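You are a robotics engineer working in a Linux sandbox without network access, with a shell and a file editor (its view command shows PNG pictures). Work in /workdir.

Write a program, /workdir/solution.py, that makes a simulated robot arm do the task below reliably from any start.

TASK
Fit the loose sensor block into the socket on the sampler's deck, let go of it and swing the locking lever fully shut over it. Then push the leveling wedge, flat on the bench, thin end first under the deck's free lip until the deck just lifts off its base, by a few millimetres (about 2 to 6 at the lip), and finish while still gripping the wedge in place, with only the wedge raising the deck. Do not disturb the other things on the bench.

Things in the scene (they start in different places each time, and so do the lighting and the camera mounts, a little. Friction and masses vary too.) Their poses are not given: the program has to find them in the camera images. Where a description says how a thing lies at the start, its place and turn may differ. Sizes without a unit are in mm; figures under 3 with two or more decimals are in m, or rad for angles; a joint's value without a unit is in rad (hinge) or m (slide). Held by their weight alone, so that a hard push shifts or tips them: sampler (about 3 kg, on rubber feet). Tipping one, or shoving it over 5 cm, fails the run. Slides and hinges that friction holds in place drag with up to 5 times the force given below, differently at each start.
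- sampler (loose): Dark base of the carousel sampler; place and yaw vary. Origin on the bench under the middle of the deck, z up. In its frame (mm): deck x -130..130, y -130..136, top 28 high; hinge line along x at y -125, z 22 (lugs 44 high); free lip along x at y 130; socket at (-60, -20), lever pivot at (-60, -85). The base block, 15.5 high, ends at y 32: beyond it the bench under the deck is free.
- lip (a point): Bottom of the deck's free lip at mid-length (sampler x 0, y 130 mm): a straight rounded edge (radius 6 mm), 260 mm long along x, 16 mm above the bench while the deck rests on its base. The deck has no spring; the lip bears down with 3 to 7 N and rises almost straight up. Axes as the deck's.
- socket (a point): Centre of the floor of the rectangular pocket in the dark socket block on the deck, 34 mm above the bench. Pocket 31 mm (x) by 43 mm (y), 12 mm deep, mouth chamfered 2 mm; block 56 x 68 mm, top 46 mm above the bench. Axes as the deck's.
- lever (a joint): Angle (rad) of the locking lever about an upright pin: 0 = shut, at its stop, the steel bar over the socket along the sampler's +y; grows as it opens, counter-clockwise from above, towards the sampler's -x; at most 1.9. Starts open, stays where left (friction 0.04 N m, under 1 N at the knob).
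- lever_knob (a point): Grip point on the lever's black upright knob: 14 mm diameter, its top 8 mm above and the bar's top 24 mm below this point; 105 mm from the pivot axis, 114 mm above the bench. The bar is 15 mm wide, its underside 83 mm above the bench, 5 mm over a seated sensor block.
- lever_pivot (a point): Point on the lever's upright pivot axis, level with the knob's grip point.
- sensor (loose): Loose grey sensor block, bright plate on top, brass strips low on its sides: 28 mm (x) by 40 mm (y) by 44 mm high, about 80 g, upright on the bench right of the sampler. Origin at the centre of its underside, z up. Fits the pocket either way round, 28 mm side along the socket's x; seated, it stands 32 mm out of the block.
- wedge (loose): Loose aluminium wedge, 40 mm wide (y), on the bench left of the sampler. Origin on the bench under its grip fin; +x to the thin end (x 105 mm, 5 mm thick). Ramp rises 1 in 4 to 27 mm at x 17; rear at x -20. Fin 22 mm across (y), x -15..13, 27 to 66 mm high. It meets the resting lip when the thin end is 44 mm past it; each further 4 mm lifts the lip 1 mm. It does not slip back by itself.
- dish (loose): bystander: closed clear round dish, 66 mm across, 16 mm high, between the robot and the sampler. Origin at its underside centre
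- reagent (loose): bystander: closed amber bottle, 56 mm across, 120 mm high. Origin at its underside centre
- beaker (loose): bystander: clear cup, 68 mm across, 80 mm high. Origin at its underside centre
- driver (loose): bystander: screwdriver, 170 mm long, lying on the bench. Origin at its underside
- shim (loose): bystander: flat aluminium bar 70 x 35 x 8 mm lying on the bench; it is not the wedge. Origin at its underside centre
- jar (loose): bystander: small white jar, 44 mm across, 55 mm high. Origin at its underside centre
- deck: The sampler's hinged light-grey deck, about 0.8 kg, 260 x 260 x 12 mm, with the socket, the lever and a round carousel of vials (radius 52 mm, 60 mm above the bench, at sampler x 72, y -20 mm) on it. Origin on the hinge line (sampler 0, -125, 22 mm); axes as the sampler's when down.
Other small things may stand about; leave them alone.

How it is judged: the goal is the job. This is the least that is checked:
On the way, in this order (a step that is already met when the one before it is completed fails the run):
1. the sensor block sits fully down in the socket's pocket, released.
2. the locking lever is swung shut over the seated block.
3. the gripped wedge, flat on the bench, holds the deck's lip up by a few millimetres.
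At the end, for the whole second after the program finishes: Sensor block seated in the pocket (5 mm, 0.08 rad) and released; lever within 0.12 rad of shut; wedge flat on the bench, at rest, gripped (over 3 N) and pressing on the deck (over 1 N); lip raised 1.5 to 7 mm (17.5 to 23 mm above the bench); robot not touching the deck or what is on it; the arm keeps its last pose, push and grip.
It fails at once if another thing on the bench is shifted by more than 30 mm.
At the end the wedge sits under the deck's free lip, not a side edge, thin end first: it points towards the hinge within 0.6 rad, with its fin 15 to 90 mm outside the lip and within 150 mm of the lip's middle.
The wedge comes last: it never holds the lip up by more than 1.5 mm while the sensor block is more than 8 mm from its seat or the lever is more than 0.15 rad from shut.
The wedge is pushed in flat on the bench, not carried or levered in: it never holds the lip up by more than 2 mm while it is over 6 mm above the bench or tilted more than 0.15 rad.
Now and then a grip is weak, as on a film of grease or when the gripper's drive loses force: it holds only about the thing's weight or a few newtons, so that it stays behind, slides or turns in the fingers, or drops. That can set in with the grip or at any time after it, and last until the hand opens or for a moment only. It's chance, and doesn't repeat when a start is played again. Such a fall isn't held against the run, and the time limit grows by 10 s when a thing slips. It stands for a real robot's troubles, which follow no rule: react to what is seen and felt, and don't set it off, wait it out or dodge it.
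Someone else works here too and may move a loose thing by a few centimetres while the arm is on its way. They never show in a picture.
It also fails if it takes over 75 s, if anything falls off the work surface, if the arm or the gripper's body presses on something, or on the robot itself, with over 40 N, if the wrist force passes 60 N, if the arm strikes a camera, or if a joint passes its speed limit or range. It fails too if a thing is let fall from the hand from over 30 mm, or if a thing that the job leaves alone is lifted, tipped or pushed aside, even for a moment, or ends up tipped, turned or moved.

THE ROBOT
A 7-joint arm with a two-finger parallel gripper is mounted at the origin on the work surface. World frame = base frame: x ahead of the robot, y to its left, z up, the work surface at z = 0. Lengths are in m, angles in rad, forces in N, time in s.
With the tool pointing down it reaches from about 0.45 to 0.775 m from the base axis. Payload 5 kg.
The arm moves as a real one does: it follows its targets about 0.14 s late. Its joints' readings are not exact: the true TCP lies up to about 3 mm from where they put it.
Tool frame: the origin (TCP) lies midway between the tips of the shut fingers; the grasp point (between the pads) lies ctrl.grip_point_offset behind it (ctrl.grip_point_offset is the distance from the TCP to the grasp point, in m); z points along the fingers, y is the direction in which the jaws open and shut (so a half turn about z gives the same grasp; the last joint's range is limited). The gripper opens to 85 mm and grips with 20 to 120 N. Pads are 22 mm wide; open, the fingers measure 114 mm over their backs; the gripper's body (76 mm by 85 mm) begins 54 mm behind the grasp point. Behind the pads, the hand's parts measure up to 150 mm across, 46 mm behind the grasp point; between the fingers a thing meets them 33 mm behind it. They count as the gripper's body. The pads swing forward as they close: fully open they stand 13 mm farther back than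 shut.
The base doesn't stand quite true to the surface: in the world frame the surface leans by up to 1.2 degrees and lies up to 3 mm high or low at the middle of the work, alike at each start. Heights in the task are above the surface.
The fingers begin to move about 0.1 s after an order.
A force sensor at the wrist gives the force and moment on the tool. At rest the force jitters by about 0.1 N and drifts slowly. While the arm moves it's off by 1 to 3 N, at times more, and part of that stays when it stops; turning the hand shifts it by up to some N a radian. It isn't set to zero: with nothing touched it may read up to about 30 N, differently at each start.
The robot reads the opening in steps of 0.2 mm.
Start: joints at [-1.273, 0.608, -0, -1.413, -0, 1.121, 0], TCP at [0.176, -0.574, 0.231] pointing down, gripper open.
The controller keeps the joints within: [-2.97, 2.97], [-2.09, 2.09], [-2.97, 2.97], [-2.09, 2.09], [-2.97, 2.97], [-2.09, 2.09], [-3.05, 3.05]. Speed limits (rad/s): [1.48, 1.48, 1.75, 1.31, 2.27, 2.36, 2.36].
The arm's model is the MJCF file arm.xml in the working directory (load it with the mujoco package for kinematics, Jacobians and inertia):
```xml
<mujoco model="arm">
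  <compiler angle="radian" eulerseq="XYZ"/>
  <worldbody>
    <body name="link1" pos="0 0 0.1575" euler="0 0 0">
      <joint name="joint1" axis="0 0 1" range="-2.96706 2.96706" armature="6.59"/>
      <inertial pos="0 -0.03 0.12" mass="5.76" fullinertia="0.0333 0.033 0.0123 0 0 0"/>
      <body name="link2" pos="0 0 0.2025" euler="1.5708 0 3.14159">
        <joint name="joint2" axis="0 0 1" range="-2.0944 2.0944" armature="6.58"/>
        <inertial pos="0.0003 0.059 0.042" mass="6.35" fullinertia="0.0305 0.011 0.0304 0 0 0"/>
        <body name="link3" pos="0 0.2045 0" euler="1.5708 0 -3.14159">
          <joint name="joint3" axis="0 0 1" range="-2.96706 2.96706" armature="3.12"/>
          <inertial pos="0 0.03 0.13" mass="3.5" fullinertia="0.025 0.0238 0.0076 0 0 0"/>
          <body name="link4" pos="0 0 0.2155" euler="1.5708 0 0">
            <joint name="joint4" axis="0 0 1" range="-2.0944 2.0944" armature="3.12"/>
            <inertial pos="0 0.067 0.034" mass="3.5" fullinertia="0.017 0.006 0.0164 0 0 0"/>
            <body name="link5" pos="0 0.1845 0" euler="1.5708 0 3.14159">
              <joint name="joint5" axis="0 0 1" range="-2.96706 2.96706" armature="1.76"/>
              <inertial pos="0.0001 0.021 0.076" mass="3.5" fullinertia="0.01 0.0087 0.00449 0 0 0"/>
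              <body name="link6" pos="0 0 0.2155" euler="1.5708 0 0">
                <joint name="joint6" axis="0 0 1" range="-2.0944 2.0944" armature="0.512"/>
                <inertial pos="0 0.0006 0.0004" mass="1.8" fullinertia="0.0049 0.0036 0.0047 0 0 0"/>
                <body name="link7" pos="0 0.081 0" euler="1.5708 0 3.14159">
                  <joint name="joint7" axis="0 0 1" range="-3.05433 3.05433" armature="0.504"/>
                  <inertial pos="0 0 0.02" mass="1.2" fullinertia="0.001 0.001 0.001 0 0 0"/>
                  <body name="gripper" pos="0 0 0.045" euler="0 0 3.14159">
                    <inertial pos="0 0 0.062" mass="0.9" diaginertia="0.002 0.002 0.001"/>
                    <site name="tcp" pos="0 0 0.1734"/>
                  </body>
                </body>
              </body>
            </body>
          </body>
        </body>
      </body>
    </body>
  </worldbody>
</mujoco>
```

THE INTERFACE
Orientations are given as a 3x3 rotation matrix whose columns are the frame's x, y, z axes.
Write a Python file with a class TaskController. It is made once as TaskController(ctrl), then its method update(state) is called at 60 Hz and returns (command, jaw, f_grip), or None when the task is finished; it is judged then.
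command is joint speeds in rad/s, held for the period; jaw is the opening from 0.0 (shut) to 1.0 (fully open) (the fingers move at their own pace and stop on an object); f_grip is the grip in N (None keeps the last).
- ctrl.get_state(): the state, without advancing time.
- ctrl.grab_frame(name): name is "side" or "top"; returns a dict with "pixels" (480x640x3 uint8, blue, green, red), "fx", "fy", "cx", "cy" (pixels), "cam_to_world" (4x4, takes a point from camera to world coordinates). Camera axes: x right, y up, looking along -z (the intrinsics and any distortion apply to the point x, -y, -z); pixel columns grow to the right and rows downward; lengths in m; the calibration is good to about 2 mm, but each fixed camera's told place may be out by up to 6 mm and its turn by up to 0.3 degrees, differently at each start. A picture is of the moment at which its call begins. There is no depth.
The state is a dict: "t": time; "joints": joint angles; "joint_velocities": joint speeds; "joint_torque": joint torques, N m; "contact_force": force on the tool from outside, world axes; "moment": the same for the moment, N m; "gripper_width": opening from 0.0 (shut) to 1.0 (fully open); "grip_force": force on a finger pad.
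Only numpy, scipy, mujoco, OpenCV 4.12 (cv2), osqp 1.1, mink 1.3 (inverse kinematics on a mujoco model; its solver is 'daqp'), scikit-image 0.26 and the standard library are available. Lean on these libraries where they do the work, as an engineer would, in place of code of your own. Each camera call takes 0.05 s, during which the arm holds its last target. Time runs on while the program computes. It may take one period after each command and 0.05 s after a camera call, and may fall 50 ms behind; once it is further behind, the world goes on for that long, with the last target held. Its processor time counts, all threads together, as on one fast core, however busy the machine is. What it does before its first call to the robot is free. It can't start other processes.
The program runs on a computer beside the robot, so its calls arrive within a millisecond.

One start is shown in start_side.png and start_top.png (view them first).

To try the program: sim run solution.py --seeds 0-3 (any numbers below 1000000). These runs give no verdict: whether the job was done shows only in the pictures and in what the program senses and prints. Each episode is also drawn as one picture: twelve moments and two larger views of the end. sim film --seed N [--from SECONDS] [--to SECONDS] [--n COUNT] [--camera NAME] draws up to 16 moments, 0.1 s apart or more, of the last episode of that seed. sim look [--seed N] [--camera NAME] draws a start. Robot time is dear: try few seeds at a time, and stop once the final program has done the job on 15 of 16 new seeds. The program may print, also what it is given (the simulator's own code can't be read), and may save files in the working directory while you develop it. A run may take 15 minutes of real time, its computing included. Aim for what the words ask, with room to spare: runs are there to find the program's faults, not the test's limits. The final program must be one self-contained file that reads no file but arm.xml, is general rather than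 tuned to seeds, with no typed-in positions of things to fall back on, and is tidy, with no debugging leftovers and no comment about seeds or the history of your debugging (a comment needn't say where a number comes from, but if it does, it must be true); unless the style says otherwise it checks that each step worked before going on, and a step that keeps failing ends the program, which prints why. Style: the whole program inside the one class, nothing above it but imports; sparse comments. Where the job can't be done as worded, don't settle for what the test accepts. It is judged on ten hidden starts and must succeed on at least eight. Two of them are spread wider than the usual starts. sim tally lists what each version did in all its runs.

```bash
cd /workdir; ls -la; sim --help; nproc
```

View /workdir/start_side.png

View /workdir/start_top.png

```text
total 796
drwxr-xr-x  3 agent agent   4096 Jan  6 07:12 .
drwxr-xr-x 23 root  root    4096 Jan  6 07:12 ..
-rw-r--r--  1 agent agent   2247 Jan  1  1970 arm.xml
drwxr-xr-x  2 agent agent   4096 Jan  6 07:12 pics
-rw-r--r--  1 agent agent 415195 Jan  1  1970 start_side.png
-rw-r--r--  1 agent agent 377870 Jan  1  1970 start_top.png
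usage: sim [-h] {run,look,film,tally} ...

positional arguments:
  {run,look,film,tally}

options:
  -h, --help            show this help message and exit
4
```

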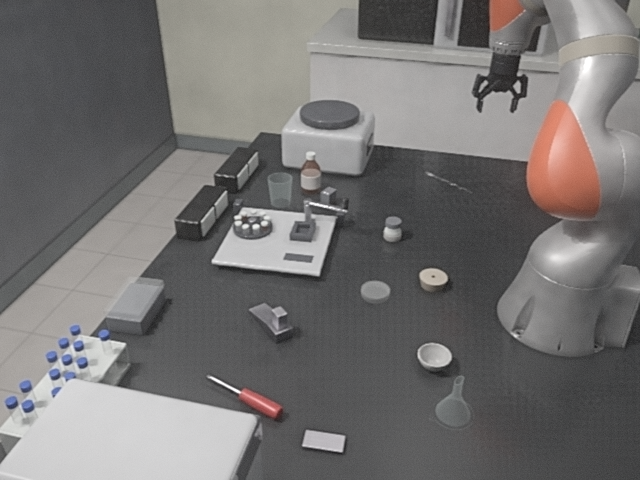

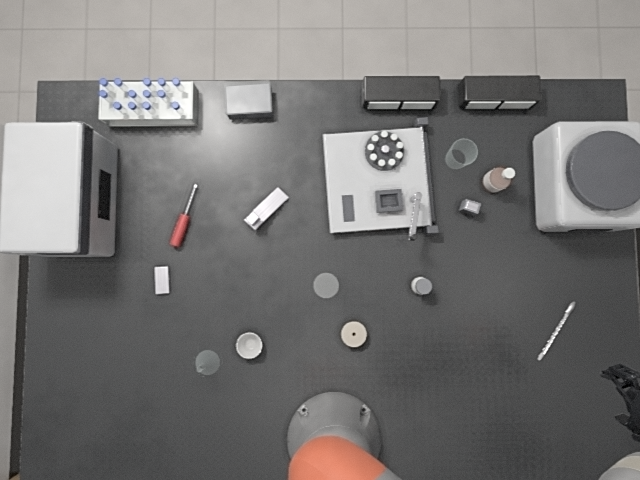

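```bash
cd /workdir; for c in run look film tally; do sim $c --help; done; ls pics; python -c "import mujoco,cv2;print(mujoco.__version__, cv2.__version__)"; python -c "import matplotlib"; 
mkdir -p data; cat > grab.py <<'E'
import numpy as np, pickle, time, os
class TaskController:
    def __init__(s, ctrl):
        s.c=ctrl
        print([a for a in dir(ctrl) if not a.startswith('_')], ctrl.grip_point_offset)
        d={n:[ctrl.grab_frame(n) for _ in range(3)] for n in ('top','side')}
        d['state']=ctrl.get_state()
        print(d['state'])
        for n in ('top','side'): print({k:v for k,v in d[n][0].items() if k!='pixels'})
        pickle.dump(d,open('/workdir/data/g_%d.pkl'%(time.time()*1000),'wb'))
    def update(s,st): return None
E
sim run grab.py --seeds 0-1; ls data pics
```

```text
usage: sim run [-h] [--seeds SEEDS] [--film] program

positional arguments:
  program

options:
  -h, --help     show this help message and exit
  --seeds SEEDS
  --film
usage: sim look [-h] [--seed SEED] [--camera CAMERA]

options:
  -h, --help       show this help message and exit
  --seed SEED
  --camera CAMERA
usage: sim film [-h] [--seed SEED] [--from START] [--to STOP] [--n N]
                [--camera CAMERA]

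options:
  -h, --help       show this help message and exit
  --seed SEED
  --from START
  --to STOP
  --n N
  --camera CAMERA
usage: sim tally [-h] [program]

positional arguments:
  program

options:
  -h, --help  show this help message and exit
3.10.0 4.12.0
seed 0: ran (1.6 s)
  peaks (forces smoothed over 0.04 s; joint_speed as a share of its limit): {'wrist_N': 0.03, 'joint_speed': 0.0}
  printed:
    ['MotionError', 'get_state', 'grab_frame', 'grip_point_offset'] 0.0187
    {'t': 0.3, 'joints': array([-1.27294918e+00,  6.07832790e-01,  3.23841710e-05, -1.41319459e+00,
           -3.43378404e-05,  1.12060048e+00, -1.46855022e-05]), 'joint_velocities': array([-1.84472653e-04, -6.27964219e-05, -3.84624508e-04,  5.95140078e-04,
           -1.74941200e-04,  5.52103996e-05,  4.61116021e-04]), 'joint_torque': array([ 7.49675922e-01, -5.77323070e+01, -9.17746254e-02,  2.39923086e+01,
           -5.99285045e-01, -2.58082407e-02, -1.55829046e-03]), 'contact_force': array([  7.44833264,  14.7212893 , -24.68509135]), 'moment': array([ 0.49882267, -0.02157165,  0.14857337]), 'grip_force': 0.0, 'gripper_width': 1.0000585480093676}
    {'fx': 474.6836226607071, 'fy': 474.6836226607071, 'cx': 321.20663610088786, 'cy': 236.46054924947236, 'cam_to_world': array([[-7.32704563e-03,  9.94187662e-01, -1.07411389e-01,
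             4.15577826e-01],
           [-9.99972716e-01, -7.38553015e-03, -1.46699863e-04,
             2.99100907e-03],
           [-9.39137247e-04,  1.07407384e-01,  9.94214651e-01,
             1.22677815e+00],
           [ 0.00000000e+00,  0.00000000e+00,  0.00000000e+00,
             1.00000000e+00]])}
    {'fx': 603.9401780343698, 'fy': 603.9401780343698, 'cx': 325.7932870436951, 'cy': 246.49290396252655, 'cam_to_world': array([[-0.96743236,  0.16161742, -0.19481898,  0.27350357],
           [-0.25141842, -0.52416618,  0.81365754,  1.11284564],
           [ 0.02938371,  0.83613972,  0.54772892,  0.83373577],
           [ 0.        ,  0.        ,  0.        ,  1.        ]])}
seed 1: ran (1.6 s)
  peaks (forces smoothed over 0.04 s; joint_speed as a share of its limit): {'wrist_N': 0.03, 'joint_speed': 0.0}
  printed:
    ['MotionError', 'get_state', 'grab_frame', 'grip_point_offset'] 0.0187
    {'t': 0.3, 'joints': array([-1.27301108e+00,  6.07851127e-01,  3.88538652e-05, -1.41322485e+00,
           -2.66933456e-05,  1.12065259e+00,  1.81144540e-06]), 'joint_velocities': array([7.22866755e-04, 1.57390120e-04, 1.10732771e-04, 5.60795284e-04,
           2.19304602e-04, 3.24195663e-04, 1.37481731e-05]), 'joint_torque': array([ 7.17875555e-01, -5.77472266e+01, -1.02538519e-01,  2.39747355e+01,
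           -6.06814783e-01, -2.27905988e-02,  2.09780876e-02]), 'contact_force': array([  2.20320622, -13.87672912,  -6.34300828]), 'moment': array([ 0.03001045, -0.01913092,  0.03066985]), 'grip_force': 0.0, 'gripper_width': 1.0000585480093676}
    {'fx': 474.6836226607071, 'fy': 474.6836226607071, 'cx': 321.20663610088786, 'cy': 236.46054924947236, 'cam_to_world': array([[-0.02041719,  0.99308864, -0.1155772 ,  0.39748935],
           [-0.99977948, -0.02084793, -0.00251918,  0.01317979],
           [-0.00491131,  0.11550028,  0.99329531,  1.24877609],
           [ 0.        ,  0.        ,  0.        ,  1.        ]])}
    {'fx': 603.9401780343698, 'fy': 603.9401780343698, 'cx': 325.7932870436951, 'cy': 246.49290396252655, 'cam_to_world': array([[-0.97412476,  0.12029432, -0.19133802,  0.27292951],
           [-0.22594242, -0.53917001,  0.81132344,  1.12746721],
           [-0.00556613,  0.83356162,  0.55239845,  0.84928279],
           [ 0.        ,  0.        ,  0.        ,  1.        ]])}
2 run
data:
g_1799219566994.pkl
g_1799219567341.pkl

pics:
Traceback (most recent call last):
  File "<string>", line 1, in <module>
    import matplotlib
ModuleNotFoundError: No module named 'matplotlib'
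```

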